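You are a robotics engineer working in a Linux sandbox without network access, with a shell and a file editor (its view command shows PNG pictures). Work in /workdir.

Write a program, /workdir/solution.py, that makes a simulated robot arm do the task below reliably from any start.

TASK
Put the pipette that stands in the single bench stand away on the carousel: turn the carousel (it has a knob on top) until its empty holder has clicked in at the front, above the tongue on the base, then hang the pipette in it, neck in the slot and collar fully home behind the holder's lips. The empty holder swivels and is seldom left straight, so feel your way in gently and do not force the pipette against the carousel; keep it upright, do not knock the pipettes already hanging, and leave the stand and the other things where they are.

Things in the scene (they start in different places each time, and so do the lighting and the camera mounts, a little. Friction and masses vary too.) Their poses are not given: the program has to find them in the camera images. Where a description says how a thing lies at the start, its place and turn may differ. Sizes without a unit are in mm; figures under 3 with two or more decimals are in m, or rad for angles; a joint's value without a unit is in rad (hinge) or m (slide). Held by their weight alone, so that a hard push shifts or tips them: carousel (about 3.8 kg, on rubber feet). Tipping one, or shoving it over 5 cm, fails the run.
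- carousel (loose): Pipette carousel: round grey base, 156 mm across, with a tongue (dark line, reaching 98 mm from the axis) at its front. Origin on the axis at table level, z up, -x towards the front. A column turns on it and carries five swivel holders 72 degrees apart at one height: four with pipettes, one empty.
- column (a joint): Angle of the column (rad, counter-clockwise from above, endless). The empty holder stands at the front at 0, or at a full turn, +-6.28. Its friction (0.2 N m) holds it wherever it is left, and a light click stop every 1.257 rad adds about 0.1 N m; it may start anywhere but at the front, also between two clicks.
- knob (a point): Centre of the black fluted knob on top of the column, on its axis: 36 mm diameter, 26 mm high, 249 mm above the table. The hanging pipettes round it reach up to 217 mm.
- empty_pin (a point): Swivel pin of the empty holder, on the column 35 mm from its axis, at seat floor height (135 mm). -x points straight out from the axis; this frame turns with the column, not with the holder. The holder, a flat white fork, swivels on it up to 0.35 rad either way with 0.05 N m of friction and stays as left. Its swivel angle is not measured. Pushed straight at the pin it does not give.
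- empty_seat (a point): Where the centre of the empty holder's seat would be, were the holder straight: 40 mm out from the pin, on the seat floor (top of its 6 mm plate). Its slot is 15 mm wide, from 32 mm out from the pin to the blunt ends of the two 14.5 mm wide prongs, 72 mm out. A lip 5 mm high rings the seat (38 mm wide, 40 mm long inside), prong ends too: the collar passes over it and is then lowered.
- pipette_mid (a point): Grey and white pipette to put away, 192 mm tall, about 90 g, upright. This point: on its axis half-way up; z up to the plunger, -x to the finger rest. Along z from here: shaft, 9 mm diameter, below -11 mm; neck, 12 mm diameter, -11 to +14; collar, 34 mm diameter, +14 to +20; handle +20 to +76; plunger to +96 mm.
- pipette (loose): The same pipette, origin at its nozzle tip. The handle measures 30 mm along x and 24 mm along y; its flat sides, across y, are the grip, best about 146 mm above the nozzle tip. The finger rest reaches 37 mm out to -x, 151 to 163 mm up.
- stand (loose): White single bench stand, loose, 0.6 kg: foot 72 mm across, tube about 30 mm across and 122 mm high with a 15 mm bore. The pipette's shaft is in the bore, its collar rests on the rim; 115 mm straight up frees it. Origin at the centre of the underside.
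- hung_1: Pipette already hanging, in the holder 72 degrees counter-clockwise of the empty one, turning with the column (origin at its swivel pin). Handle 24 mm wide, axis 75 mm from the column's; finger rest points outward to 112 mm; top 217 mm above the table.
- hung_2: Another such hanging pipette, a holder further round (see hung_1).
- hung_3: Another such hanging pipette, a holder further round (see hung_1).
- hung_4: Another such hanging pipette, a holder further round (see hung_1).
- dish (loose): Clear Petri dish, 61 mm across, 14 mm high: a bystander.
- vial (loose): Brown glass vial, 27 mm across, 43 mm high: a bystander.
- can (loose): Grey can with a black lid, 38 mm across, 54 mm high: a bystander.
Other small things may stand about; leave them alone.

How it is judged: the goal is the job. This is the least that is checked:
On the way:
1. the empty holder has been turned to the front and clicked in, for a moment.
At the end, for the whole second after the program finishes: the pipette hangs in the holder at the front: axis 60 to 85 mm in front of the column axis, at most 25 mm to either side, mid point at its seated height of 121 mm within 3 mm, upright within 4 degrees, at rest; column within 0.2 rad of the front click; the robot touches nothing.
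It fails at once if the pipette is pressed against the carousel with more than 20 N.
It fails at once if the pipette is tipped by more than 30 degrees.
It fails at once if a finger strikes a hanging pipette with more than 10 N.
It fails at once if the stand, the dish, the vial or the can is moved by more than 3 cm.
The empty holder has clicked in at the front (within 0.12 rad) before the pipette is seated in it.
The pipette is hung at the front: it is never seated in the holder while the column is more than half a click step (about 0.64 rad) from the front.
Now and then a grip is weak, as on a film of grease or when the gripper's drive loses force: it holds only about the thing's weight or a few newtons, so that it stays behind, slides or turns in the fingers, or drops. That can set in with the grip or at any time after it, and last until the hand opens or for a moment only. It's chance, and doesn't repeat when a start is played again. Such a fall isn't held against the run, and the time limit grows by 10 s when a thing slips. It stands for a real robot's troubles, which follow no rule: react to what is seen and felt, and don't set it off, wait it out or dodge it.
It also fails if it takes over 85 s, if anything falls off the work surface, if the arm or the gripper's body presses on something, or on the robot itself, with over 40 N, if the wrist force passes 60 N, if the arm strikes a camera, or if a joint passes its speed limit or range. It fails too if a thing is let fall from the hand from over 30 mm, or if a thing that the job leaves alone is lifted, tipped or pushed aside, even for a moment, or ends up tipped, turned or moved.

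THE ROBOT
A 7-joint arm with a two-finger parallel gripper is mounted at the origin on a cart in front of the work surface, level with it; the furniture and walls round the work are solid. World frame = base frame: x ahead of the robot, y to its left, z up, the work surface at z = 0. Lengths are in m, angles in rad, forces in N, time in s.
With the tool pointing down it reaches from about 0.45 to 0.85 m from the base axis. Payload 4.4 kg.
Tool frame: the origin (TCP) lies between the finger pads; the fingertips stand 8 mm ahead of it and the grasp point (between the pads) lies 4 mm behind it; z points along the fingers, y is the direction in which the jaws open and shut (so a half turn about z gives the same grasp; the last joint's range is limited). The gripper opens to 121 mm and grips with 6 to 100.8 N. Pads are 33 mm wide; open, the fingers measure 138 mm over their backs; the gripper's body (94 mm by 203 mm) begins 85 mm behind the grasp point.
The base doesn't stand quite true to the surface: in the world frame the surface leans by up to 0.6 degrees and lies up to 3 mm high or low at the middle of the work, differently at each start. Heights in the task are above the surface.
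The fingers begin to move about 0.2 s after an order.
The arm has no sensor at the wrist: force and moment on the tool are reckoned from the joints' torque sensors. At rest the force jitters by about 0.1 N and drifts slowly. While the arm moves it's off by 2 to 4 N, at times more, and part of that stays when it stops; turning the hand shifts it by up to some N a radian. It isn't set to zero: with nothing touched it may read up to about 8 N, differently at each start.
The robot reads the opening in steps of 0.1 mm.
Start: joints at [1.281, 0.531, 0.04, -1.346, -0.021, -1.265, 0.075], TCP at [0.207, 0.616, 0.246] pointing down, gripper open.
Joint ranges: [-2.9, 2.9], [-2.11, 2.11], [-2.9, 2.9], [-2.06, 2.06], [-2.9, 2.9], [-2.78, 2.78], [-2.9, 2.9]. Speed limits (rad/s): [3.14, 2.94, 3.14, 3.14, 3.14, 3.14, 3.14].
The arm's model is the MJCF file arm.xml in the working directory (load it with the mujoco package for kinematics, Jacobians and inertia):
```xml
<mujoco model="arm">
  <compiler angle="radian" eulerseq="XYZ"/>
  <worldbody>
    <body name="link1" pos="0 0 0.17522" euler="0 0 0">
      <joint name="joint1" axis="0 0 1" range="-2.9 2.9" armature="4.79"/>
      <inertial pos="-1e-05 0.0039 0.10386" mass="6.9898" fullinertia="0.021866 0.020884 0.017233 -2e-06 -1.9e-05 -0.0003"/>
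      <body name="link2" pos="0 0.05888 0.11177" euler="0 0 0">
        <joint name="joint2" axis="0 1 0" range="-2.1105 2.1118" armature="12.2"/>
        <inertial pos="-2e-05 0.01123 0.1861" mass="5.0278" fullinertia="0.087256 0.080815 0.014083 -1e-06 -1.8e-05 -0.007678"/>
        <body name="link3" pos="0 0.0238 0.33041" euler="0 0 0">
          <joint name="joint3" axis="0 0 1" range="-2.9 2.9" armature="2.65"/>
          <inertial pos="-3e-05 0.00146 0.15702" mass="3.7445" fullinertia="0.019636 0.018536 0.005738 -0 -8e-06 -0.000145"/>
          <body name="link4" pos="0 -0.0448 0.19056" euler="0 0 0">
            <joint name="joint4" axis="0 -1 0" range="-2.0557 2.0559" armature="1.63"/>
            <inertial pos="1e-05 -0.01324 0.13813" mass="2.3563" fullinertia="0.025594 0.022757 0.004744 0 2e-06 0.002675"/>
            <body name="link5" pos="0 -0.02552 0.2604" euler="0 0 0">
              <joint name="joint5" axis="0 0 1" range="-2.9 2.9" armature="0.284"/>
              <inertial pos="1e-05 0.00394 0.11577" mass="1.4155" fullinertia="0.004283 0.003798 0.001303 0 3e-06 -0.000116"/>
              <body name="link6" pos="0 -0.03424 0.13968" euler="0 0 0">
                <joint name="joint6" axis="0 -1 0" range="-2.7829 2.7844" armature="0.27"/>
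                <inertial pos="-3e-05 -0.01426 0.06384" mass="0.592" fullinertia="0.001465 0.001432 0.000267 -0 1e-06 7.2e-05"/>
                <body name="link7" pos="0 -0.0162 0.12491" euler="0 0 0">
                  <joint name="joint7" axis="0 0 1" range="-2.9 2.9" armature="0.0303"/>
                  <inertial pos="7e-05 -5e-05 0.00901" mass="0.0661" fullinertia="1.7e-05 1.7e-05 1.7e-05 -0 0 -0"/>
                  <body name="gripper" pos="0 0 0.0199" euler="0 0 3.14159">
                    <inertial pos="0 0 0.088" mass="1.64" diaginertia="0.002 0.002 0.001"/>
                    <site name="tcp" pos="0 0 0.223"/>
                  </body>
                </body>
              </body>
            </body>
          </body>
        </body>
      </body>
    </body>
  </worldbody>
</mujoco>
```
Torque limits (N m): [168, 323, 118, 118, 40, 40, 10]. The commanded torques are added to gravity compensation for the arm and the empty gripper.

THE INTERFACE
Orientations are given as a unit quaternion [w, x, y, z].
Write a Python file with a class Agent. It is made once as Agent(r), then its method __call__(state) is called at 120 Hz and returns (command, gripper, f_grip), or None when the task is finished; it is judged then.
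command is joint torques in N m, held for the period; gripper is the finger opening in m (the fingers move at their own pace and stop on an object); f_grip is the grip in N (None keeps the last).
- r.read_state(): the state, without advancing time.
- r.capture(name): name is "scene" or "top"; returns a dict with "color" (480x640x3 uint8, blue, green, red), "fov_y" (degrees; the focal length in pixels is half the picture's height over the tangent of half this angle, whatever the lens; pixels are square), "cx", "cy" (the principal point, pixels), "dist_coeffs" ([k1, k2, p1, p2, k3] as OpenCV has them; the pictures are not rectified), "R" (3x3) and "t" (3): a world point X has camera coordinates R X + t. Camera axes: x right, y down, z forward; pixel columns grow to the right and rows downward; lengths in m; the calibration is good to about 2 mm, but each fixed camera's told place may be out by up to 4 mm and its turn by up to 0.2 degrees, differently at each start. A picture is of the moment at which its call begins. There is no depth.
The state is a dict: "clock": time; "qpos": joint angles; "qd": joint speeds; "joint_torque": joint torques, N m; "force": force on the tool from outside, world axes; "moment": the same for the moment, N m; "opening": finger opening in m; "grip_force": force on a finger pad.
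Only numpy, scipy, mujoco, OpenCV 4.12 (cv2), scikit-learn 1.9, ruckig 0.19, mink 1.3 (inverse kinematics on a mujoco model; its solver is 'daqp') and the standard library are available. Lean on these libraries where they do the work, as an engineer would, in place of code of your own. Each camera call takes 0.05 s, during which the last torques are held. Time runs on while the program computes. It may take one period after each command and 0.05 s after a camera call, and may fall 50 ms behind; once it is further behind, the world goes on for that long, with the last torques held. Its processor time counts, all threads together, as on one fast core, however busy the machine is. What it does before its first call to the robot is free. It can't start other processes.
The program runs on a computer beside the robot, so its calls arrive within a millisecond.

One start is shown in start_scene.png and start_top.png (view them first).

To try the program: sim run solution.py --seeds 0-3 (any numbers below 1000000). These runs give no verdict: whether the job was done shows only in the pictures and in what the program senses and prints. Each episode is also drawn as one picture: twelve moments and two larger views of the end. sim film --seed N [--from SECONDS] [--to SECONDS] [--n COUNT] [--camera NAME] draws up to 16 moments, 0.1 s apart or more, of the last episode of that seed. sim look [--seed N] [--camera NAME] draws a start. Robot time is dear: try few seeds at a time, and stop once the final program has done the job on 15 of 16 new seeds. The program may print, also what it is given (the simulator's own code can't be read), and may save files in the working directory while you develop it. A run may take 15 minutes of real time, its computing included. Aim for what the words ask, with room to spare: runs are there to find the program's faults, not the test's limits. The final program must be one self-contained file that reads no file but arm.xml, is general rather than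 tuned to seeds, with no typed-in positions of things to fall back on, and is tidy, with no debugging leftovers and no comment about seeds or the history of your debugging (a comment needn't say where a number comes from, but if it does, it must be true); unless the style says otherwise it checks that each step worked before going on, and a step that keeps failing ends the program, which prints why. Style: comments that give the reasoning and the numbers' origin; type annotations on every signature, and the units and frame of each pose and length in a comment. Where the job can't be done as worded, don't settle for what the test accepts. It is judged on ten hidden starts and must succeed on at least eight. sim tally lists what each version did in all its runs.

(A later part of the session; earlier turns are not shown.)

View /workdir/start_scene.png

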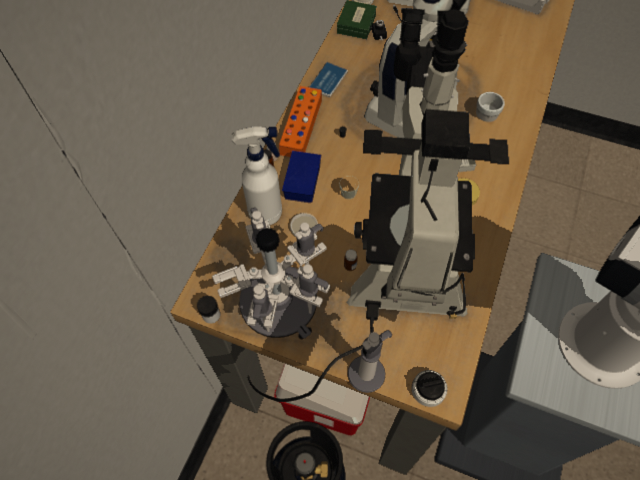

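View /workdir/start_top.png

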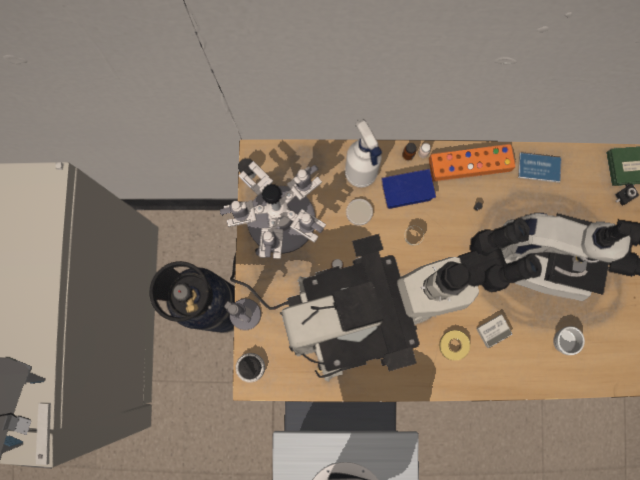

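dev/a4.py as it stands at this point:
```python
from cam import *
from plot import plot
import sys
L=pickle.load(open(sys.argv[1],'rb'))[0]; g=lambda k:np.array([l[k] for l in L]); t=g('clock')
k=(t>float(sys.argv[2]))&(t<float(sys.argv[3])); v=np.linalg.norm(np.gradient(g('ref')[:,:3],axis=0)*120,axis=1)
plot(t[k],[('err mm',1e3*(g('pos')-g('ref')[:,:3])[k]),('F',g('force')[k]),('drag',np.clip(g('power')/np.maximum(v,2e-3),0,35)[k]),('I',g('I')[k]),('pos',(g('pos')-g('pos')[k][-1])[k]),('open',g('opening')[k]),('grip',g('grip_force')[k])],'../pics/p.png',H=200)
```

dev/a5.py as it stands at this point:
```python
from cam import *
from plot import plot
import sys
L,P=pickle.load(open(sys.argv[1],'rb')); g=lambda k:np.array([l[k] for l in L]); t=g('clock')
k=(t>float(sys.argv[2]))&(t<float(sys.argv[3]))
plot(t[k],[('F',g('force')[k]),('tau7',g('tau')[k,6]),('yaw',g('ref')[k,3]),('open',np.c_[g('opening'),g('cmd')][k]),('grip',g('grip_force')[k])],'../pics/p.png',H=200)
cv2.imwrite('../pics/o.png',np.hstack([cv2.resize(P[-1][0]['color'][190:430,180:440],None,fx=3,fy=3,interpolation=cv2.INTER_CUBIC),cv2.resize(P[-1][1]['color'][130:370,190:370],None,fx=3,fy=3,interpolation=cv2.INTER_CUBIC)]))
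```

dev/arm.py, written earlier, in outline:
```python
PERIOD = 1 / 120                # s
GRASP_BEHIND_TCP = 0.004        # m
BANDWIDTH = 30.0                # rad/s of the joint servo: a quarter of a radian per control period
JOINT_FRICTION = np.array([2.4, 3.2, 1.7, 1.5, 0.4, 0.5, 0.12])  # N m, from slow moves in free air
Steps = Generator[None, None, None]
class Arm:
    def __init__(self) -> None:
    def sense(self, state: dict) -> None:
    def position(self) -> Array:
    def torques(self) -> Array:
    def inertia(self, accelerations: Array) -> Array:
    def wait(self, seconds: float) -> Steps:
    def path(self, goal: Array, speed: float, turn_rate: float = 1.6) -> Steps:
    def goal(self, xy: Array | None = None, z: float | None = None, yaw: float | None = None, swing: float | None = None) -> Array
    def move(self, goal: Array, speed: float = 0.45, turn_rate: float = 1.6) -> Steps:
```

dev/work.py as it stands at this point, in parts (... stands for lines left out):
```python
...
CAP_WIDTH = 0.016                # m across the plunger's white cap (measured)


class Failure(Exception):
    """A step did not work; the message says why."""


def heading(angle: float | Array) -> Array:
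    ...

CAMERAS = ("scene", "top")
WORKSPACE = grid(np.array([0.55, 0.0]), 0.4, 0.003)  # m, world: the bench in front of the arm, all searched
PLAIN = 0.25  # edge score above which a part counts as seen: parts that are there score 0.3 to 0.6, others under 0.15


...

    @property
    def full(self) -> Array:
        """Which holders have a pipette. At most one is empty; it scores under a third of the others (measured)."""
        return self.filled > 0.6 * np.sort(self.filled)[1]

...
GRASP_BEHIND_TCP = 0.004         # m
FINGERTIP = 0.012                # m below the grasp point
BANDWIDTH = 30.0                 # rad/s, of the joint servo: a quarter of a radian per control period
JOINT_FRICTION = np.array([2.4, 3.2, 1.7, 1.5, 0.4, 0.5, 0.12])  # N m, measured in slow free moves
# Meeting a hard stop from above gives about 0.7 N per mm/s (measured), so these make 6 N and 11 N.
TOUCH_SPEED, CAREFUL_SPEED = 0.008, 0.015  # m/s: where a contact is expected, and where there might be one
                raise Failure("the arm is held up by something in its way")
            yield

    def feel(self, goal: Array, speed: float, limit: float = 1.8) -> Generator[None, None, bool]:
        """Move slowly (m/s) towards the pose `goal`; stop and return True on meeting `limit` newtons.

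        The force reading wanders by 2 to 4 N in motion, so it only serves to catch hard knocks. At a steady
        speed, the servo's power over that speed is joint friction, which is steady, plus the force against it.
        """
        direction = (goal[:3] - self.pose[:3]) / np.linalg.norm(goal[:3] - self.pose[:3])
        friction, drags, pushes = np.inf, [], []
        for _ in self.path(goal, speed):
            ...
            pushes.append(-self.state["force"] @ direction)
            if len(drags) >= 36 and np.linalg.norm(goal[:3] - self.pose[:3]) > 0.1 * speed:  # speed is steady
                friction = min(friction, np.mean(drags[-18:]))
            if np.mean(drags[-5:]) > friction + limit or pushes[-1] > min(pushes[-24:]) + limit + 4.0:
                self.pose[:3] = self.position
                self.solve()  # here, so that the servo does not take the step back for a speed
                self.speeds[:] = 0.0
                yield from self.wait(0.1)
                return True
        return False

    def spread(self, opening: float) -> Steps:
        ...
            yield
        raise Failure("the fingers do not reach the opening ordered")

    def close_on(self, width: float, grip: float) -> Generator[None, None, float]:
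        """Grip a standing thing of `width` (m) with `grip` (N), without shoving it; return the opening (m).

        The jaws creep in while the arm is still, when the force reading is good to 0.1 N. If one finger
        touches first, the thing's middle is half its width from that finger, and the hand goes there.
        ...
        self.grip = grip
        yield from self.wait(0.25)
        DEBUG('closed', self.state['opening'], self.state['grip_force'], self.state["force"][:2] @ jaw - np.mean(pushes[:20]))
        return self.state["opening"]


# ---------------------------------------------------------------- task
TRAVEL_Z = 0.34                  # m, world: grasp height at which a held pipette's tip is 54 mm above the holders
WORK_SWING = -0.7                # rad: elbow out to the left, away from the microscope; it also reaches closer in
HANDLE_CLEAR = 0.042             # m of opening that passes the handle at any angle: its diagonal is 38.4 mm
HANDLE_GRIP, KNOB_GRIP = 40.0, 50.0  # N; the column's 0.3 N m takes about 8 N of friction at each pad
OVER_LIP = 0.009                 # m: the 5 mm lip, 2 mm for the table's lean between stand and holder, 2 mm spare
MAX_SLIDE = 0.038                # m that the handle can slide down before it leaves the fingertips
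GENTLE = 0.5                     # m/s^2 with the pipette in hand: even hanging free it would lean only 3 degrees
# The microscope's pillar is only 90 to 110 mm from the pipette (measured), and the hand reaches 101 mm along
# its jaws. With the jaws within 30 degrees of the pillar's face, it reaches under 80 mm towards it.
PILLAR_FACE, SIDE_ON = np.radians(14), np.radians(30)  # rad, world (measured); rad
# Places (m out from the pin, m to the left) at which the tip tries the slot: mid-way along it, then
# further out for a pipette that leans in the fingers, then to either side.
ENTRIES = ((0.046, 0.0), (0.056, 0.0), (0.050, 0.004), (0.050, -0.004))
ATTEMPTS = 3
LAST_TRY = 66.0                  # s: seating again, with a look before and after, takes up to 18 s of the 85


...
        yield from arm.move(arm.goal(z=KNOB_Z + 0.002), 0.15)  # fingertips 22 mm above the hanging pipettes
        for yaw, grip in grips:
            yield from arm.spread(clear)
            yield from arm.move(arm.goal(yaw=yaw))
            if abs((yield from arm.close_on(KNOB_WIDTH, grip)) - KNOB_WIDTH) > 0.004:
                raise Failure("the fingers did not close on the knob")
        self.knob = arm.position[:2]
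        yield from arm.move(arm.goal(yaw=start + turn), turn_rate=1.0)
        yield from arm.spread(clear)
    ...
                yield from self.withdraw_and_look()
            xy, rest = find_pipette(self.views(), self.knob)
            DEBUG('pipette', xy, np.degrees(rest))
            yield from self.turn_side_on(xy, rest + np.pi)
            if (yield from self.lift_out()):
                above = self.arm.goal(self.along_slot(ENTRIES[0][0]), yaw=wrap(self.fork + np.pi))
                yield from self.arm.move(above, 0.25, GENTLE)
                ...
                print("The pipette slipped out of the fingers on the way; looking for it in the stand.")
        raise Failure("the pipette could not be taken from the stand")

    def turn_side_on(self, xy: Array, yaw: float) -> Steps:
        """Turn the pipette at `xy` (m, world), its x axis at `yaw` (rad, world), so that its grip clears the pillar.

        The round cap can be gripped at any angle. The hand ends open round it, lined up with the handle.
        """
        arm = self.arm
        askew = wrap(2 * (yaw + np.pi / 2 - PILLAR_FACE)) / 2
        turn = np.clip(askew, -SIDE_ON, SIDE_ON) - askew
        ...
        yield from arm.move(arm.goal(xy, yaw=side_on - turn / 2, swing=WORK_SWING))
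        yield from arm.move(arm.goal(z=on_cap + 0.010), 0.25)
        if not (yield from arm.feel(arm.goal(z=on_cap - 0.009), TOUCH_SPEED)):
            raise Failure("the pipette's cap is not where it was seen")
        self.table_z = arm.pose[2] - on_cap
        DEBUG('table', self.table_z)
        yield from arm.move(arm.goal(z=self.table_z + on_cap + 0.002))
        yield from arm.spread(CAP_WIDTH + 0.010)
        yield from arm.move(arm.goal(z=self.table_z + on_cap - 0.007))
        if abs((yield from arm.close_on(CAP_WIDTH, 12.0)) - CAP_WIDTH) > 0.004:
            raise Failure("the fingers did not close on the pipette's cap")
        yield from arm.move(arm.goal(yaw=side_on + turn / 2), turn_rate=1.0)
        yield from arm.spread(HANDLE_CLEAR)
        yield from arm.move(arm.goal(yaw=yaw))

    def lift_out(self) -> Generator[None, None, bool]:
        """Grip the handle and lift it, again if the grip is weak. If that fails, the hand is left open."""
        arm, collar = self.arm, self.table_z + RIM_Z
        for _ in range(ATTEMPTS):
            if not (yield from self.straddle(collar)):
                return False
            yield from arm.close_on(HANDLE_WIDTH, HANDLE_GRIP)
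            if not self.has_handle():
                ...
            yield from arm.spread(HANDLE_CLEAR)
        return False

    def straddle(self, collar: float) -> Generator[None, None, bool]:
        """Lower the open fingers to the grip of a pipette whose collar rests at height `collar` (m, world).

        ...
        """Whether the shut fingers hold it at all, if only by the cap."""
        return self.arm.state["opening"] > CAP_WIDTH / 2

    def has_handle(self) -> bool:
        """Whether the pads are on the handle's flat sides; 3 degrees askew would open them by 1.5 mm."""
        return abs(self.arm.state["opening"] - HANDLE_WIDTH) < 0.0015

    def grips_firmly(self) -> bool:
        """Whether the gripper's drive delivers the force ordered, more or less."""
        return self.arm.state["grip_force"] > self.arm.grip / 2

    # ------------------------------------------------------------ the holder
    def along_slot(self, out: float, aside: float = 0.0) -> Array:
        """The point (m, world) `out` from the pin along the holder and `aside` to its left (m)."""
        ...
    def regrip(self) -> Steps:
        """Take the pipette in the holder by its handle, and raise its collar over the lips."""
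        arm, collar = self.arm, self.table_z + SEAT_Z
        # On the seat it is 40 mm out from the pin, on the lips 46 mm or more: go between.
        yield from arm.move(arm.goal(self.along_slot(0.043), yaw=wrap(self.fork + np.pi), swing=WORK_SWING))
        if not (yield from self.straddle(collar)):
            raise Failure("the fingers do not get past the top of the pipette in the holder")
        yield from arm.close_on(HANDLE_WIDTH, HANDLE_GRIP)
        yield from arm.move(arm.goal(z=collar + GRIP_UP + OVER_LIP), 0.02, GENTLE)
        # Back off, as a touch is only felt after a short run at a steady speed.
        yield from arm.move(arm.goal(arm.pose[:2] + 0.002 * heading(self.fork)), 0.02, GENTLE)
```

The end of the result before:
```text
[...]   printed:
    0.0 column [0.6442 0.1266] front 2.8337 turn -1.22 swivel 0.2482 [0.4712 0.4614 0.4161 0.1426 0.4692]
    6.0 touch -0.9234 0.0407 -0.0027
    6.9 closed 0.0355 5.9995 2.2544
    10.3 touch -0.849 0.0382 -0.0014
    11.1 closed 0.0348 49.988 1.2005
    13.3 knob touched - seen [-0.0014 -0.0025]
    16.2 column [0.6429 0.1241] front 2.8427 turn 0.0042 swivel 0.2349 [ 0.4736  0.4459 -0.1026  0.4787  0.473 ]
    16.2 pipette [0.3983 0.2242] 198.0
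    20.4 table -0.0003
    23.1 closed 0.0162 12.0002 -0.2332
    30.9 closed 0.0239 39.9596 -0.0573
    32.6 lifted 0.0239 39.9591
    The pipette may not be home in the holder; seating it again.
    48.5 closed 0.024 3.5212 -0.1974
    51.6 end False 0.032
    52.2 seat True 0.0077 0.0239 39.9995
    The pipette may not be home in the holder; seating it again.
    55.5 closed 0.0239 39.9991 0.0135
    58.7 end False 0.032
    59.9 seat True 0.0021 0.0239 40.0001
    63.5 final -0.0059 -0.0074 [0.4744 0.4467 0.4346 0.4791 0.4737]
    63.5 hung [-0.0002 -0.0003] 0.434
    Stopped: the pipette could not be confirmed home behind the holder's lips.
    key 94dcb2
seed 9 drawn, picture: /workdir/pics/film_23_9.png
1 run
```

```bash
cd /workdir/dev; python a4.py ../data/r_94dcb2.pkl 43 61; cp ../pics/p.png ../pics/p1.png; python a5.py ../data/r_94dcb2.pkl 43 61
```

View /workdir/pics/p1.png

View /workdir/pics/o.png

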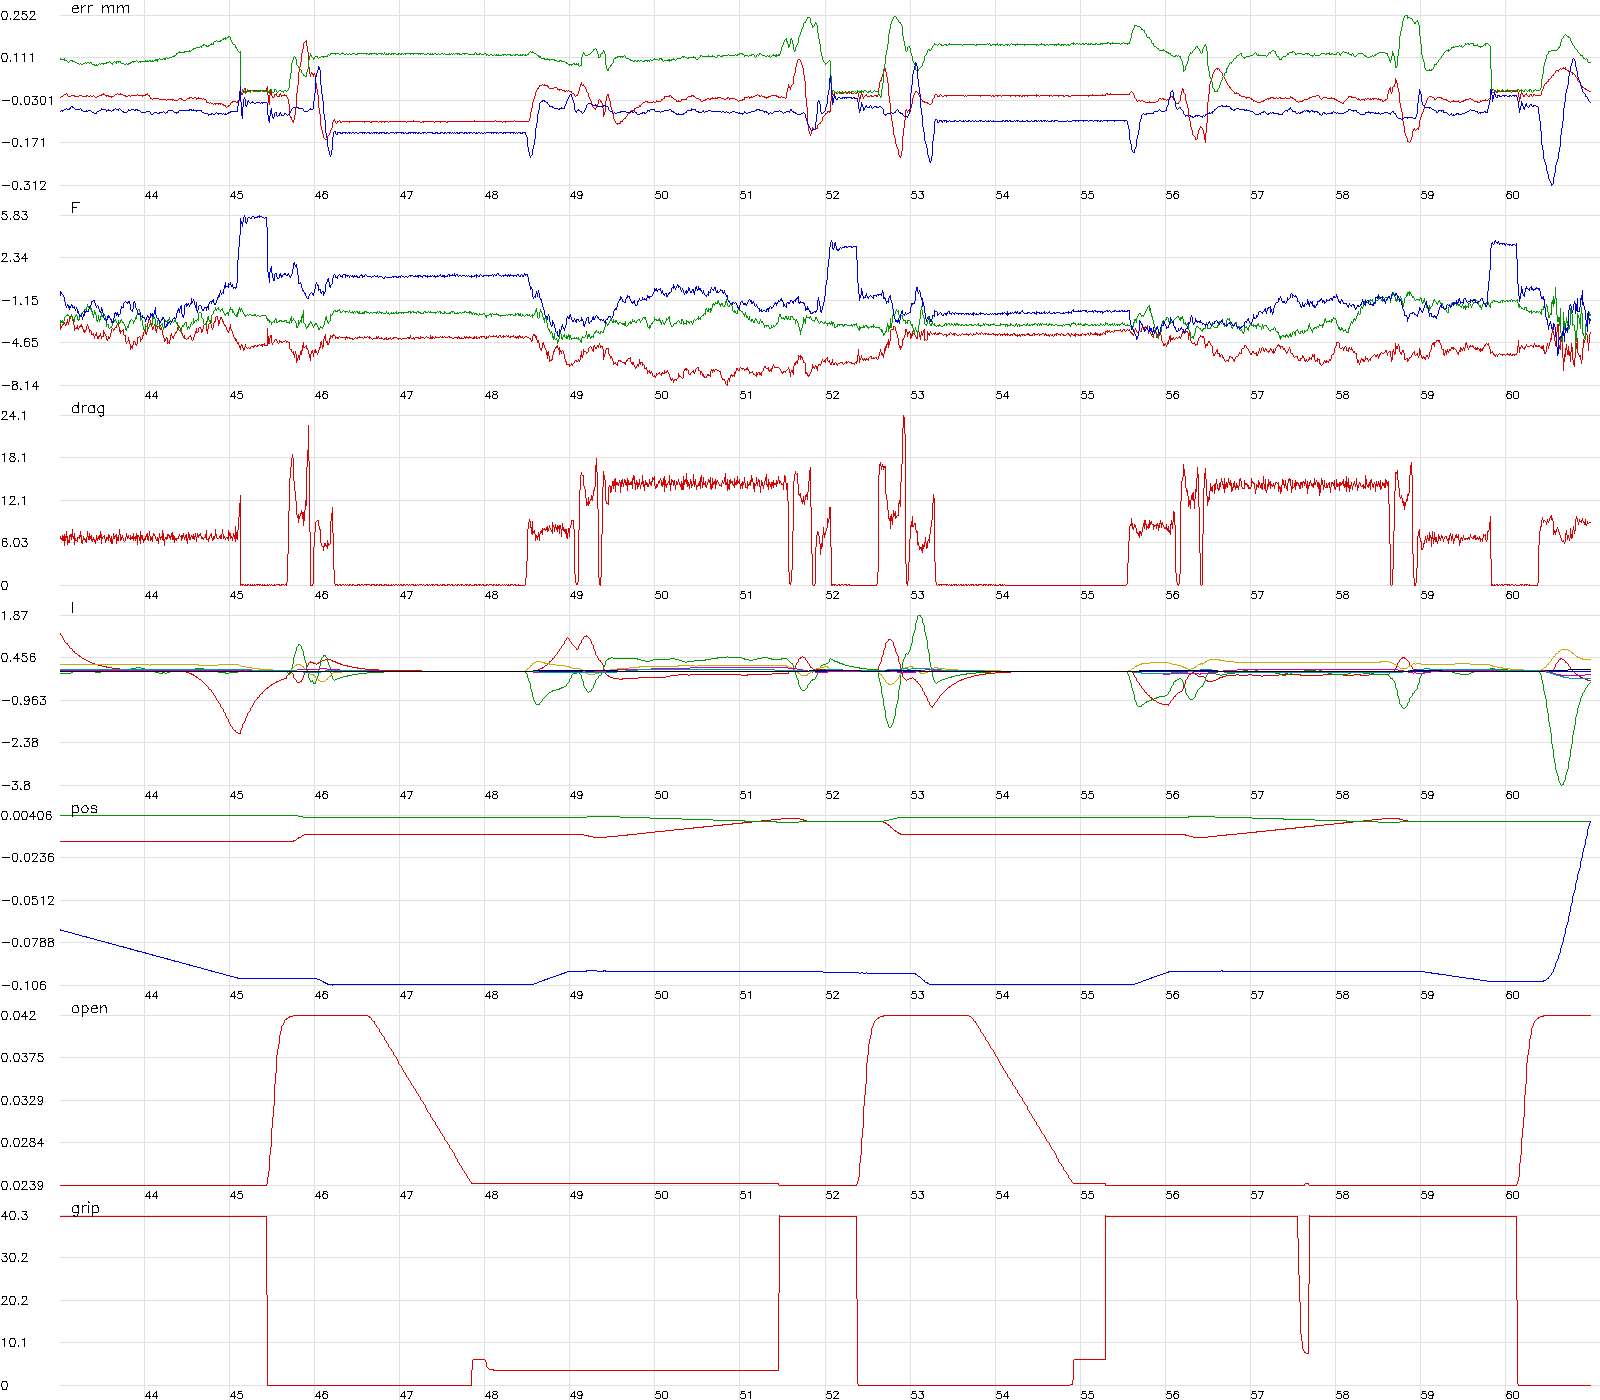

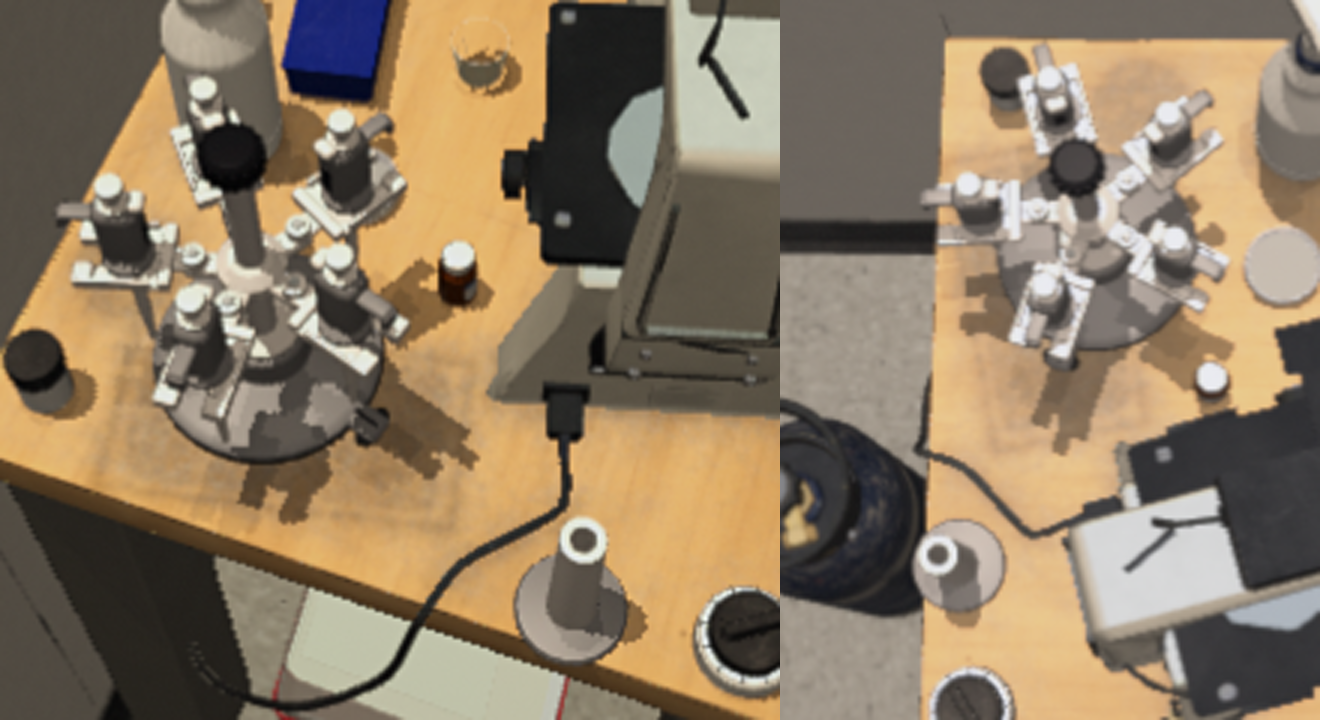

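```bash
cd /workdir/dev; python - <<'E'
s=open('work.py').read()
def R(a,b,n=1):
    global s
    assert s.count(a)==n,(a,s.count(a))
    s=s.replace(a,b)
R('''    def close_on(self, width: float, grip: float) -> Generator[None, None, float]:
        """Grip a standing thing of `width` (m) with `grip` (N), without shoving it; return the opening (m).
''','''    def close_on(self, width: float, grip: float) -> Steps:
        """Grip a standing thing of `width` (m) with `grip` (N), without shoving it.
''')
R('''        return self.state["opening"]

''','''
    def take(self, width: float, grip: float, tolerance: float) -> Generator[None, None, bool]:
        """Grip a thing, afresh if the grip comes out weak; True if it is held and `width` wide within `tolerance` (m).

        Otherwise the fingers are left as open as they were.
        """
        clear = self.opening
        for _ in range(ATTEMPTS):
            yield from self.close_on(width, grip)
            fits = abs(self.state["opening"] - width) < tolerance
            if fits and self.grips_firmly():
                return True
            yield from self.spread(clear)
            if not fits:
                break
            print("The grip is weak; gripping again.")
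        return False

    def grips_firmly(self) -> bool:
        """Whether the gripper's drive delivers at least half the force ordered."""
        return self.state["grip_force"] > self.grip / 2

''')
R('''
    def grips_firmly(self) -> bool:
        """Whether the gripper's drive delivers the force ordered, more or less."""
        return self.arm.state["grip_force"] > self.arm.grip / 2
''','')
R('''
    def has_handle(self) -> bool:
        """Whether the pads are on the handle's flat sides; 3 degrees askew would open them by 1.5 mm."""
        return abs(self.arm.state["opening"] - HANDLE_WIDTH) < 0.0015
''','')
R('ATTEMPTS = 3\n','')
R('''

class Failure(Exception)''','''
ATTEMPTS = 3                     # at any one step


class Failure(Exception)''')
R('HANDLE_GRIP, KNOB_GRIP =','FLAT_ON = 0.0015                 # m: pads 3 degrees askew of the handle\'s flat sides stand this much wider\nHANDLE_GRIP, KNOB_GRIP =')
R('''            if abs((yield from arm.close_on(KNOB_WIDTH, grip)) - KNOB_WIDTH) > 0.004:
                raise Failure("the fingers did not close on the knob")''','''            if not (yield from arm.take(KNOB_WIDTH, grip, 0.004)):
                raise Failure("the fingers get no grip on the knob")''')
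R('''            yield from self.turn_side_on(xy, rest + np.pi)
            if (yield from self.lift_out()):''','''            if (yield from self.turn_side_on(xy, rest + np.pi)) and (yield from self.lift_out()):''')
R('def turn_side_on(self, xy: Array, yaw: float) -> Steps:','def turn_side_on(self, xy: Array, yaw: float) -> Generator[None, None, bool]:')
R('''The hand ends open round it, lined up with the handle.
''','''The hand ends open round it, lined up with the handle.
        False if the cap is not found where it was seen.
''')
R('''            raise Failure("the pipette's cap is not where it was seen")''','            return False')
R('''        if abs((yield from arm.close_on(CAP_WIDTH, 12.0)) - CAP_WIDTH) > 0.004:
            raise Failure("the fingers did not close on the pipette's cap")''','''        if not (yield from arm.take(CAP_WIDTH, 12.0, 0.004)):
            return False''')
R('''        yield from arm.move(arm.goal(yaw=yaw))

    def lift_out''','''        yield from arm.move(arm.goal(yaw=yaw))
        return True

    def lift_out''')
i=s.index('            if not (yield from self.straddle(collar)):\n                return False'); j=s.index('    def straddle')
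s=s[:i]+'''            if not ((yield from self.straddle(collar)) and (yield from arm.take(HANDLE_WIDTH, HANDLE_GRIP, FLAT_ON))):
                return False
            yield from arm.move(arm.goal(z=TRAVEL_Z), 0.15, GENTLE)
            DEBUG('lifted', arm.state['opening'], arm.state['grip_force'])
            if abs(arm.state["opening"] - HANDLE_WIDTH) < FLAT_ON and arm.grips_firmly():
                return True
            print("The grip failed during the lift; gripping again.")
            if self.has_pipette():  # held, but badly: set it down before letting go
                yield from arm.feel(arm.goal(z=collar + GRIP_UP), 2 * CAREFUL_SPEED, 4.0)
            yield from arm.spread(HANDLE_CLEAR)
        return False

'''+s[j:]
R('again if the grip is weak. If that fails','again if it slips. If that fails')
R('''        # On the seat it is 40 mm out from the pin, on the lips 46 mm or more: go between.
        yield from arm.move(arm.goal(self.along_slot(0.043), yaw=wrap(self.fork + np.pi), swing=WORK_SWING))
        if not (yield from self.straddle(collar)):
            raise Failure("the fingers do not get past the top of the pipette in the holder")
        yield from arm.close_on(HANDLE_WIDTH, HANDLE_GRIP)
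''','''        # On the seat it is 40 mm out from the pin, on the lips up to about 52 mm: go between.
        yield from arm.move(arm.goal(self.along_slot(0.046), yaw=wrap(self.fork + np.pi), swing=WORK_SWING))
        # Any turn of the handle will do here: its diagonal is 14.4 mm more than its width.
        if not ((yield from self.straddle(collar)) and (yield from arm.take(HANDLE_WIDTH, HANDLE_GRIP, 0.015))):
            raise Failure("the fingers get no grip on the pipette in the holder")
''')
R('limit: float = 1.8','limit: float = 2.4')
R('''is joint friction, which is steady, plus the force against it.
''','''is joint friction, which is steady, plus the force against it.
        In free air that sum strays by up to half the limits used (measured).
''')
R('min(pushes[-24:]) + limit + 4.0','min(pushes[-24:]) + limit + 3.5')
R('edge score above which a part counts as seen: parts that are there score 0.3 to 0.6, others under 0.15','edge score above which a part counts as seen; parts in full view score 0.3 to 0.6 (measured)')
R('At most one is empty; it scores under a third of the others (measured).','At most one is empty; it scores about a third of the others at most.')
R('# N m, measured in slow free moves','# N m, a little under that of slow free moves')
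R('''and the hand reaches 101 mm along
# its jaws. With the jaws within 30 degrees of the pillar's face, it reaches under 80 mm towards it.''','''and the hand reaches 101 mm along
# its jaws. Its ends are 63 mm thick (measured), so with the jaws within 30 degrees of the pillar's face it
# reaches under 80 mm towards it.''')
open('work.py','w').write(s)
import re
open('../solution.py','w').write(''.join(l for l in s.splitlines(True) if 'DEBUG(' not in l))
E
awk 'length>120{print FILENAME": "FNR": "length}' ../solution.py; sed -n '/^# -* arm/,$p' ../solution.py
```

```text
# ---------------------------------------------------------------- arm
PERIOD = 1 / 120                 # s
GRASP_BEHIND_TCP = 0.004         # m
FINGERTIP = 0.012                # m below the grasp point
BANDWIDTH = 30.0                 # rad/s, of the joint servo: a quarter of a radian per control period
JOINT_FRICTION = np.array([2.4, 3.2, 1.7, 1.5, 0.4, 0.5, 0.12])  # N m, a little under that of slow free moves
# Meeting a hard stop from above gives about 0.7 N per mm/s (measured), so these make 6 N and 11 N.
TOUCH_SPEED, CAREFUL_SPEED = 0.008, 0.015  # m/s: where a contact is expected, and where there might be one


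class Arm:
    """Moves the hand, always pointing down, along straight lines.

    A pose is [x, y, z, yaw, swing]: the grasp point (m, world), the direction of the tool's x axis
    (rad, world; the jaws move at right angles to it) and joint 3 (rad), which swings the elbow.
    """

    def __init__(self) -> None:
        self.model = mujoco.MjModel.from_xml_path("arm.xml")
        self.model.jnt_range[:] += [0.03, -0.03]  # rad kept clear of the joint stops
        self.data = mujoco.MjData(self.model)
        self.reference = mink.Configuration(self.model)
        self.hand_task = mink.FrameTask("tcp", "site", position_cost=1.0, orientation_cost=0.3)
        self.swing_task = mink.PostureTask(self.model, cost=[0, 0, 0.02, 0, 0, 0, 0])
        self.limits = [mink.ConfigurationLimit(self.model)]
        self.speeds, self.integral = np.zeros(7), np.zeros(7)  # rad/s of the reference; N m
        self.state: dict = {}
        self.pose = np.zeros(5)
        self.power = 0.0                       # W that the servo spends on friction and contacts
        self.opening, self.grip = 0.121, 20.0  # m and N, as ordered

    def sense(self, state: dict) -> None:
        """Take in a new state; the first one also sets the pose."""
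        self.data.qpos[:] = state["qpos"]
        mujoco.mj_forward(self.model, self.data)
        if not self.state:
            self.reference.update(state["qpos"])
            x_axis = self.data.site_xmat[0][::3]
            self.pose = np.r_[self.position, np.arctan2(x_axis[1], x_axis[0]), state["qpos"][2]]
            self.solve()
        self.state = state

    @property
    def position(self) -> Array:
        """Where the grasp point really is (m, world)."""
        return self.data.site_xpos[0] + [0, 0, GRASP_BEHIND_TCP]

    def solve(self) -> None:
        """Bring the joint reference to the pose."""
        down = mink.SO3.from_z_radians(self.pose[3]) @ mink.SO3.from_x_radians(np.pi)
        tcp = self.pose[:3] - [0, 0, GRASP_BEHIND_TCP]
        self.hand_task.set_target(mink.SE3.from_rotation_and_translation(down, tcp))
        self.swing_task.set_target(np.eye(7)[2] * self.pose[4])
        for _ in range(2):
            step = mink.solve_ik(self.reference, [self.hand_task, self.swing_task], 1.0, "daqp", 1e-8,
                                 limits=self.limits)
            self.reference.integrate_inplace(step, 1.0)

    def inertia(self, accelerations: Array) -> Array:
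        """The torques (N m) that give the joints these accelerations (rad/s^2)."""
        torques = np.zeros(7)
        mujoco.mj_mulM(self.model, self.data, torques, accelerations)
        return torques

    def torques(self) -> Array:
        """Joint torques (N m) that track the pose: computed torque, friction feed-forward and an integral."""
        before = self.reference.q
        self.solve()
        speeds = (self.reference.q - before) / PERIOD
        accelerations, self.speeds = (speeds - self.speeds) / PERIOD, speeds
        error = self.reference.q - self.state["qpos"]
        # A joint meant to stand still lets its integral fade, or it would wind up against a thing in the hand.
        moving = np.abs(speeds) > 2e-4
        self.integral += PERIOD * np.where(moving, self.inertia(6 * BANDWIDTH ** 2 * error), -4 * self.integral)
        effort = (self.inertia(BANDWIDTH ** 2 * error + 1.8 * BANDWIDTH * (speeds - self.state["qd"]))
                  + self.integral + JOINT_FRICTION * np.tanh(speeds / 0.002))
        self.power = float(effort @ speeds)
        return effort + self.inertia(accelerations)

    def goal(self, xy: Array | None = None, z: float | None = None, yaw: float | None = None,
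             swing: float | None = None) -> Array:
        """The present pose with the given parts replaced (m and rad, world)."""
        parts = zip((xy, z, yaw, swing), np.split(self.pose, [2, 3, 4]))
        return np.hstack([old if new is None else new for new, old in parts])

    def wait(self, seconds: float) -> Steps:
        """Stand still."""
        for _ in range(round(seconds / PERIOD)):
            yield

    def path(self, goal: Array, speed: float, acceleration: float = 1.0, turn_rate: float = 1.6) -> Steps:
        """Follow a jerk-limited line to the pose `goal`, within the given limits (m/s, m/s^2, rad/s)."""
        order, trajectory = ruckig.InputParameter(5), ruckig.Trajectory(5)
        order.current_position, order.target_position = self.pose.tolist(), goal.tolist()
        line = np.abs(goal[:3] - self.pose[:3]) + 1e-9
        order.max_velocity = [speed * line.max() / np.linalg.norm(line)] * 3 + [turn_rate, 0.8]
        order.max_acceleration = [acceleration] * 3 + [2.5 * turn_rate, 2.0]
        order.max_jerk = [6 * limit for limit in order.max_acceleration]
        order.synchronization = ruckig.Synchronization.Phase
        ruckig.Ruckig(5).calculate(order, trajectory)
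        for tick in range(int(trajectory.duration / PERIOD) + 1):
            self.pose = np.array(trajectory.at_time(min((tick + 1) * PERIOD, trajectory.duration))[0])
            yield

    def move(self, goal: Array, speed: float = 0.45, acceleration: float = 1.0, turn_rate: float = 1.6) -> Steps:
        """Go to the pose `goal` (limits in m/s, m/s^2, rad/s) through what should be free space."""
        for _ in self.path(goal, speed, acceleration, turn_rate):
            # In free air the hand is one period, and under 1 mm more, behind the pose (measured).
            if np.linalg.norm(self.position - self.pose[:3]) > 0.003 + speed * PERIOD:
                raise Failure("the arm is held up by something in its way")
            yield

    def feel(self, goal: Array, speed: float, limit: float = 2.4) -> Generator[None, None, bool]:
        """Move slowly (m/s) towards the pose `goal`; stop and return True on meeting `limit` newtons.

        The force reading wanders by 2 to 4 N in motion, so it only serves to catch hard knocks. At a steady
        speed, the servo's power over that speed is joint friction, which is steady, plus the force against it.
        In free air that sum strays by up to half the limits used (measured).
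        """
        direction = (goal[:3] - self.pose[:3]) / np.linalg.norm(goal[:3] - self.pose[:3])
        friction, drags, pushes = np.inf, [], []
        for _ in self.path(goal, speed):
            yield
            drags.append(self.power / speed)
            pushes.append(-self.state["force"] @ direction)
            if len(drags) >= 36 and np.linalg.norm(goal[:3] - self.pose[:3]) > 0.1 * speed:  # speed is steady
                friction = min(friction, np.mean(drags[-18:]))
            if np.mean(drags[-5:]) > friction + limit or pushes[-1] > min(pushes[-24:]) + limit + 3.5:
                self.pose[:3] = self.position
                self.solve()  # here, so that the servo does not take the step back for a speed
                self.speeds[:] = 0.0
                yield from self.wait(0.1)
                return True
        return False

    def spread(self, opening: float) -> Steps:
        """Bring the fingers to `opening` (m), letting go of whatever they hold."""
        self.opening = opening
        for _ in self.wait(2.0):
            if abs(self.state["opening"] - opening) < 0.0005:
                return
            yield
        raise Failure("the fingers do not reach the opening ordered")

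    def close_on(self, width: float, grip: float) -> Steps:
        """Grip a standing thing of `width` (m) with `grip` (N), without shoving it.

        The jaws creep in while the arm is still, when the force reading is good to 0.1 N. If one finger
        touches first, the thing's middle is half its width from that finger, and the hand goes there.
        """
        jaw = heading(self.pose[3] + np.pi / 2)
        yield from self.wait(0.15)
        self.grip, pushes = 6.0, []
        while self.opening > width - 0.004:
            self.opening -= 0.015 * PERIOD
            pushes.append(self.state["force"][:2] @ jaw)
            push = np.mean(pushes[-3:]) - np.mean(pushes[-48:][:20])  # against a moment ago, as the reading drifts
            if len(pushes) > 24 and abs(push) > 0.6:
                offset = np.sign(push) * max(self.state["opening"] - width, 0.0) / 2
                yield from self.path(self.goal(xy=self.position[:2] + offset * jaw), 0.03)
                break
            yield
        self.opening = 0.0
        yield from self.wait(0.35)  # the fingers start 0.2 s after an order
        self.grip = grip
        yield from self.wait(0.25)

    def take(self, width: float, grip: float, tolerance: float) -> Generator[None, None, bool]:
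        """Grip a thing, afresh if the grip comes out weak; True if it is held and `width` wide within `tolerance` (m).

        Otherwise the fingers are left as open as they were.
        """
        clear = self.opening
        for _ in range(ATTEMPTS):
            yield from self.close_on(width, grip)
            fits = abs(self.state["opening"] - width) < tolerance
            if fits and self.grips_firmly():
                return True
            yield from self.spread(clear)
            if not fits:
                break
            print("The grip is weak; gripping again.")
        return False

    def grips_firmly(self) -> bool:
        """Whether the gripper's drive delivers at least half the force ordered."""
        return self.state["grip_force"] > self.grip / 2


# ---------------------------------------------------------------- task
TRAVEL_Z = 0.34                  # m, world: grasp height at which a held pipette's tip is 54 mm above the holders
WORK_SWING = -0.7                # rad: elbow out to the left, away from the microscope; it also reaches closer in
HANDLE_CLEAR = 0.042             # m of opening that passes the handle at any angle: its diagonal is 38.4 mm
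FLAT_ON = 0.0015                 # m: pads 3 degrees askew of the handle's flat sides stand this much wider
HANDLE_GRIP, KNOB_GRIP = 40.0, 50.0  # N; the column's 0.3 N m takes about 8 N of friction at each pad
OVER_LIP = 0.009                 # m: the 5 mm lip, 2 mm for the table's lean between stand and holder, 2 mm spare
MAX_SLIDE = 0.038                # m that the handle can slide down before it leaves the fingertips
GENTLE = 0.5                     # m/s^2 with the pipette in hand: even hanging free it would lean only 3 degrees
# The microscope's pillar is only 90 to 110 mm from the pipette (measured), and the hand reaches 101 mm along
# its jaws. Its ends are 63 mm thick (measured), so with the jaws within 30 degrees of the pillar's face it
# reaches under 80 mm towards it.
PILLAR_FACE, SIDE_ON = np.radians(14), np.radians(30)  # rad, world (measured); rad
# Places (m out from the pin, m to the left) at which the tip tries the slot: mid-way along it, then
# further out for a pipette that leans in the fingers, then to either side.
ENTRIES = ((0.046, 0.0), (0.056, 0.0), (0.050, 0.004), (0.050, -0.004))
LAST_TRY = 66.0                  # s: seating again, with a look before and after, takes up to 18 s of the 85


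class Agent:
    """Turns the carousel, then hangs the pipette in it."""

    def __init__(self, r: Any) -> None:
        self.robot, self.arm = r, Arm()
        self.shots: list[dict] = []
        self.shifts = [np.zeros(2), np.zeros(2)]  # m, world: each camera's error, see View
        self.home = np.zeros(5)   # pose at which the arm hides nothing from the cameras
        self.knob = np.zeros(2)   # m, world
        self.pin = np.zeros(2)    # m, world: swivel pin of the holder at the front
        self.front = 0.0          # rad, world: direction of the tongue
        self.fork = 0.0           # rad, world: direction of that holder from its pin
        self.table_z = 0.0        # m, world: the table's height, felt at the stand
        self.steps = self.job()

    def __call__(self, state: dict) -> tuple[Array, float, float] | None:
        self.arm.sense(state)
        try:
            next(self.steps)
        except StopIteration:
            print("Done: the pipette hangs at the front of the carousel.")
            return None
        except Failure as failure:
            print(f"Stopped: {failure}.")
            return None
        return self.arm.torques(), self.arm.opening, self.arm.grip

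    def job(self) -> Steps:
        """The whole task."""
        self.home = self.arm.goal(z=TRAVEL_Z)
        yield from self.turn_to_front()
        yield from self.fetch()
        yield from self.enter_slot()
        yield from self.hang()

    def look(self) -> None:
        """Take fresh pictures. The arm must be at rest, as its torques are held while they are worked on."""
        self.shots = [self.robot.capture(name) for name in CAMERAS]

    def views(self) -> list[View]:
        """The latest pictures, corrected for what is known of the cameras' errors."""
        return [View(shot, shift) for shot, shift in zip(self.shots, self.shifts)]

    def withdraw_and_look(self) -> Steps:
        """Go straight up, then out of the cameras' way, and take pictures."""
        yield from self.arm.move(self.arm.goal(z=TRAVEL_Z), 0.25)
        yield from self.arm.move(self.home)
        yield from self.arm.wait(0.15)
        self.look()

    # ------------------------------------------------------------ the carousel
    def turn_to_front(self) -> Steps:
        """Turn the column until the cameras see the empty holder over the tongue."""
        self.look()
        seen = find_knob(self.views())
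        self.knob = np.mean(seen, 0)
        self.shifts = [knob - self.knob for knob in seen]
        turn = self.survey()
        for attempt in range(ATTEMPTS):
            yield from self.turn_knob(turn, locate=attempt == 0)
            self.shifts = [knob - self.knob for knob in seen]
            yield from self.withdraw_and_look()
            turn = self.survey()
            if abs(turn) < 0.05:  # rad; the click is 0.12 either way
                return
        raise Failure("the empty holder does not come to the front")

    def survey(self) -> float:
        """Note where the front and the empty holder are; return the turn (rad) that brings them together."""
        views = self.views()
        column = find_column(views, self.knob)
        if column.full.all():
            raise Failure("the carousel shows no empty holder")
        empty = column.filled.argmin()
        self.pin, self.fork = column.axis + PIN_OUT * heading(column.pins[empty]), column.forks[empty]
        self.front = find_front(views[0], column.axis)
        return wrap(self.front - column.pins[empty])

    def turn_knob(self, turn: float, locate: bool) -> Steps:
        """Turn the knob by `turn` (rad) in one grip.

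        About 10 N sideways at the knob would tip the carousel, so the hand must be on its axis. A grip
        centres it along the jaws only; to `locate` the knob, a light grip at right angles comes first.
        """
        arm, start = self.arm, -turn / 2  # the last joint is near mid range at yaw 0
        grips = [(start - np.copysign(np.pi / 2, start), 6.0)] if locate else []
        grips.append((start, KNOB_GRIP))
        clear = 2 * (KNOB_RADIUS + 0.009)  # m; the cameras can be 9 mm out
        arm.opening = clear
        yield from arm.move(arm.goal(z=TRAVEL_Z))
        yield from arm.move(arm.goal(self.knob, yaw=grips[0][0], swing=WORK_SWING))
        yield from arm.move(arm.goal(z=KNOB_Z + 0.002), 0.15)  # fingertips 22 mm above the hanging pipettes
        for yaw, grip in grips:
            yield from arm.spread(clear)
            yield from arm.move(arm.goal(yaw=yaw))
            if not (yield from arm.take(KNOB_WIDTH, grip, 0.004)):
                raise Failure("the fingers get no grip on the knob")
        self.knob = arm.position[:2]
        yield from arm.move(arm.goal(yaw=start + turn), turn_rate=1.0)
        yield from arm.spread(clear)

    # ------------------------------------------------------------ the stand
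    def fetch(self) -> Steps:
        """Take the pipette from its stand by the flat sides of its handle, and carry it over the empty holder."""
        for attempt in range(ATTEMPTS):
            if attempt:
                yield from self.withdraw_and_look()
            xy, rest = find_pipette(self.views(), self.knob)
            if (yield from self.turn_side_on(xy, rest + np.pi)) and (yield from self.lift_out()):
                above = self.arm.goal(self.along_slot(ENTRIES[0][0]), yaw=wrap(self.fork + np.pi))
                yield from self.arm.move(above, 0.25, GENTLE)
                if self.has_pipette():
                    return
                print("The pipette slipped out of the fingers on the way; looking for it in the stand.")
        raise Failure("the pipette could not be taken from the stand")

    def turn_side_on(self, xy: Array, yaw: float) -> Generator[None, None, bool]:
        """Turn the pipette at `xy` (m, world), its x axis at `yaw` (rad, world), so that its grip clears the pillar.

        The round cap can be gripped at any angle. The hand ends open round it, lined up with the handle.
        False if the cap is not found where it was seen.
        """
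        arm = self.arm
        askew = wrap(2 * (yaw + np.pi / 2 - PILLAR_FACE)) / 2
        turn = np.clip(askew, -SIDE_ON, SIDE_ON) - askew
        yaw = wrap(yaw + turn)
        side_on = PILLAR_FACE + np.sign(wrap(yaw - PILLAR_FACE)) * np.pi / 2
        # The cap stands only 9 mm above the ejector, so its height is felt first, with the fingers shut.
        on_cap = RIM_Z + TOP_UP + FINGERTIP
        arm.opening = 0.0
        yield from arm.move(arm.goal(xy, yaw=side_on - turn / 2, swing=WORK_SWING))
        yield from arm.move(arm.goal(z=on_cap + 0.010), 0.25)
        if not (yield from arm.feel(arm.goal(z=on_cap - 0.009), TOUCH_SPEED)):
            return False
        self.table_z = arm.pose[2] - on_cap
        yield from arm.move(arm.goal(z=self.table_z + on_cap + 0.002))
        yield from arm.spread(CAP_WIDTH + 0.010)
        yield from arm.move(arm.goal(z=self.table_z + on_cap - 0.007))
        if not (yield from arm.take(CAP_WIDTH, 12.0, 0.004)):
            return False
        yield from arm.move(arm.goal(yaw=side_on + turn / 2), turn_rate=1.0)
        yield from arm.spread(HANDLE_CLEAR)
        yield from arm.move(arm.goal(yaw=yaw))
        return True

    def lift_out(self) -> Generator[None, None, bool]:
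        """Grip the handle and lift it, again if it slips. If that fails, the hand is left open."""
        arm, collar = self.arm, self.table_z + RIM_Z
        for _ in range(ATTEMPTS):
            if not ((yield from self.straddle(collar)) and (yield from arm.take(HANDLE_WIDTH, HANDLE_GRIP, FLAT_ON))):
                return False
            yield from arm.move(arm.goal(z=TRAVEL_Z), 0.15, GENTLE)
            if abs(arm.state["opening"] - HANDLE_WIDTH) < FLAT_ON and arm.grips_firmly():
                return True
            print("The grip failed during the lift; gripping again.")
            if self.has_pipette():  # held, but badly: set it down before letting go
                yield from arm.feel(arm.goal(z=collar + GRIP_UP), 2 * CAREFUL_SPEED, 4.0)
            yield from arm.spread(HANDLE_CLEAR)
        return False

    def straddle(self, collar: float) -> Generator[None, None, bool]:
        """Lower the open fingers to the grip of a pipette whose collar rests at height `collar` (m, world).

        False if a finger lands on the handle or the finger rest, as when the pipette is not turned as believed.
        """
        arm = self.arm
        over_handle, past_rest = collar + FINGERTIP + HANDLE_UP + 0.006, collar + FINGERTIP + REST_UP - 0.004
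        if arm.pose[2] > past_rest + 0.001:
            yield from arm.move(arm.goal(z=min(arm.pose[2], over_handle)), 0.25)
            if (yield from arm.feel(arm.goal(z=past_rest), CAREFUL_SPEED)):
                return False
        yield from arm.move(arm.goal(z=collar + GRIP_UP), 0.06)
        return True

    def has_pipette(self) -> bool:
        """Whether the shut fingers hold it at all, if only by the cap."""
        return self.arm.state["opening"] > CAP_WIDTH / 2

    # ------------------------------------------------------------ the holder
    def along_slot(self, out: float, aside: float = 0.0) -> Array:
        """The point (m, world) `out` from the pin along the holder and `aside` to its left (m)."""
        return self.pin + out * heading(self.fork) + aside * heading(self.fork + np.pi / 2)

    def enter_slot(self) -> Steps:
        """Lower the shaft into the slot, then use it to turn the holder straight and centre it."""
        arm = self.arm
        tip_on_lip = self.table_z + LIP_Z + TIP_DOWN + GRIP_UP
        for out, aside in ENTRIES:
            yield from arm.move(arm.goal(self.along_slot(out, aside)), 0.05, GENTLE)
            yield from arm.move(arm.goal(z=min(arm.pose[2], tip_on_lip + MAX_SLIDE)), 0.1, GENTLE)
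            if not (yield from arm.feel(arm.goal(z=tip_on_lip - 0.011), CAREFUL_SPEED)):
                break
            yield from arm.move(arm.goal(z=arm.pose[2] + 0.012), 0.05, GENTLE)
        else:
            raise Failure("the pipette's tip does not find the holder's slot")
        self.fork += aside / out
        # 40 mm in, the thin shaft is what is in the slot, however far the handle may have slid.
        yield from arm.move(arm.goal(z=tip_on_lip - 0.040), 0.05, GENTLE)
        # The holder follows about 1 N. Pushed by the shaft, its slot's side is a known play away from the
        # shaft's middle; so coming back by that play centres the shaft, whatever the cameras' error was.
        swivel = wrap(self.fork - self.front)
        side = -1.0 if swivel > 0 else 1.0
        self.fork += side * max(abs(swivel), 0.06)  # rad; 0.06 is enough to be sure of touching
        out = 0.043  # m: from here a pipette that drops still lands behind the lips
        pushing = self.along_slot(out, side * (SLOT_HALF - SHAFT_RADIUS))
        yield from arm.move(arm.goal(pushing, yaw=wrap(self.fork + np.pi)), 0.02, GENTLE)
        yield from arm.move(arm.goal(self.along_slot(out)), 0.02, GENTLE)

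    def seat(self) -> Generator[None, None, bool]:
        """With the shaft in the slot, bring the collar home behind the lips; True if it was felt to get there."""
        arm = self.arm
        seated = self.table_z + SEAT_Z + GRIP_UP
        if arm.pose[2] > seated + OVER_LIP + 0.001:
            if (yield from arm.feel(arm.goal(z=seated + OVER_LIP), CAREFUL_SPEED)):
                # The pipette has slid down in the fingers, and its collar is down already.
                yield from arm.move(arm.goal(z=arm.pose[2] + OVER_LIP), 0.03, GENTLE)
        # The neck meets the slot's end 2 mm past the seat's centre. In a weak grip the pipette gives way
        # unfelt, but its neck is at the end all the same.
        back = SEAT_OUT - SLOT_END - NECK_RADIUS
        at_end = yield from arm.feel(arm.goal(self.along_slot(SLOT_END)), 0.006, 1.2)
        yield from arm.move(arm.goal(arm.pose[:2] + back * heading(self.fork)), 0.02, GENTLE)
        landed = yield from arm.feel(arm.goal(z=seated - 0.005), TOUCH_SPEED)
        return at_end and landed and arm.pose[2] < seated + 0.003  # on a lip it would be 5 mm high

    def hang(self) -> Steps:
        """Seat the pipette, let go and look. Unless it is both felt and seen to be home, seat it again."""
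        for attempt in range(ATTEMPTS):
            if attempt:
                print("The pipette may not be home in the holder; seating it again.")
                yield from self.regrip()
            felt_home = self.has_pipette() and (yield from self.seat())
            lost = not self.has_pipette()
            yield from self.arm.spread(HANDLE_CLEAR)
            last = attempt == ATTEMPTS - 1 or self.arm.state["clock"] > LAST_TRY
            if felt_home or lost or last:  # otherwise it is still between the fingers, and can be gripped at once
                yield from self.withdraw_and_look()
                if self.seen_home() and felt_home:
                    return
            if last:
                break
        raise Failure("the pipette could not be confirmed home behind the holder's lips")

    def seen_home(self) -> bool:
        """Note how the front holder lies now; whether the pipette's cap is straight above its seat."""
        views = self.views()
        column = find_column(views, self.knob)
        holder = np.abs(wrap(column.pins - self.front)).argmin()
        if abs(wrap(column.pins[holder] - self.front)) > 0.12:
            raise Failure("the column has been turned away from the front")
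        self.pin, self.fork = column.axis + PIN_OUT * heading(column.pins[holder]), column.forks[holder]
        offset = cap_offset(views, self.along_slot(SEAT_OUT))
        return np.linalg.norm(offset) < 0.005  # m: the collar's 3 mm of room, and 2 mm for the cameras

    def regrip(self) -> Steps:
        """Take the pipette in the holder by its handle, and raise its collar over the lips."""
        arm, collar = self.arm, self.table_z + SEAT_Z
        # On the seat it is 40 mm out from the pin, on the lips up to about 52 mm: go between.
        yield from arm.move(arm.goal(self.along_slot(0.046), yaw=wrap(self.fork + np.pi), swing=WORK_SWING))
        # Any turn of the handle will do here: its diagonal is 14.4 mm more than its width.
        if not ((yield from self.straddle(collar)) and (yield from arm.take(HANDLE_WIDTH, HANDLE_GRIP, 0.015))):
            raise Failure("the fingers get no grip on the pipette in the holder")
        yield from arm.move(arm.goal(z=collar + GRIP_UP + OVER_LIP), 0.02, GENTLE)
        # Back off, as a touch is only felt after a short run at a steady speed.
        yield from arm.move(arm.goal(arm.pose[:2] + 0.002 * heading(self.fork)), 0.02, GENTLE)
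```

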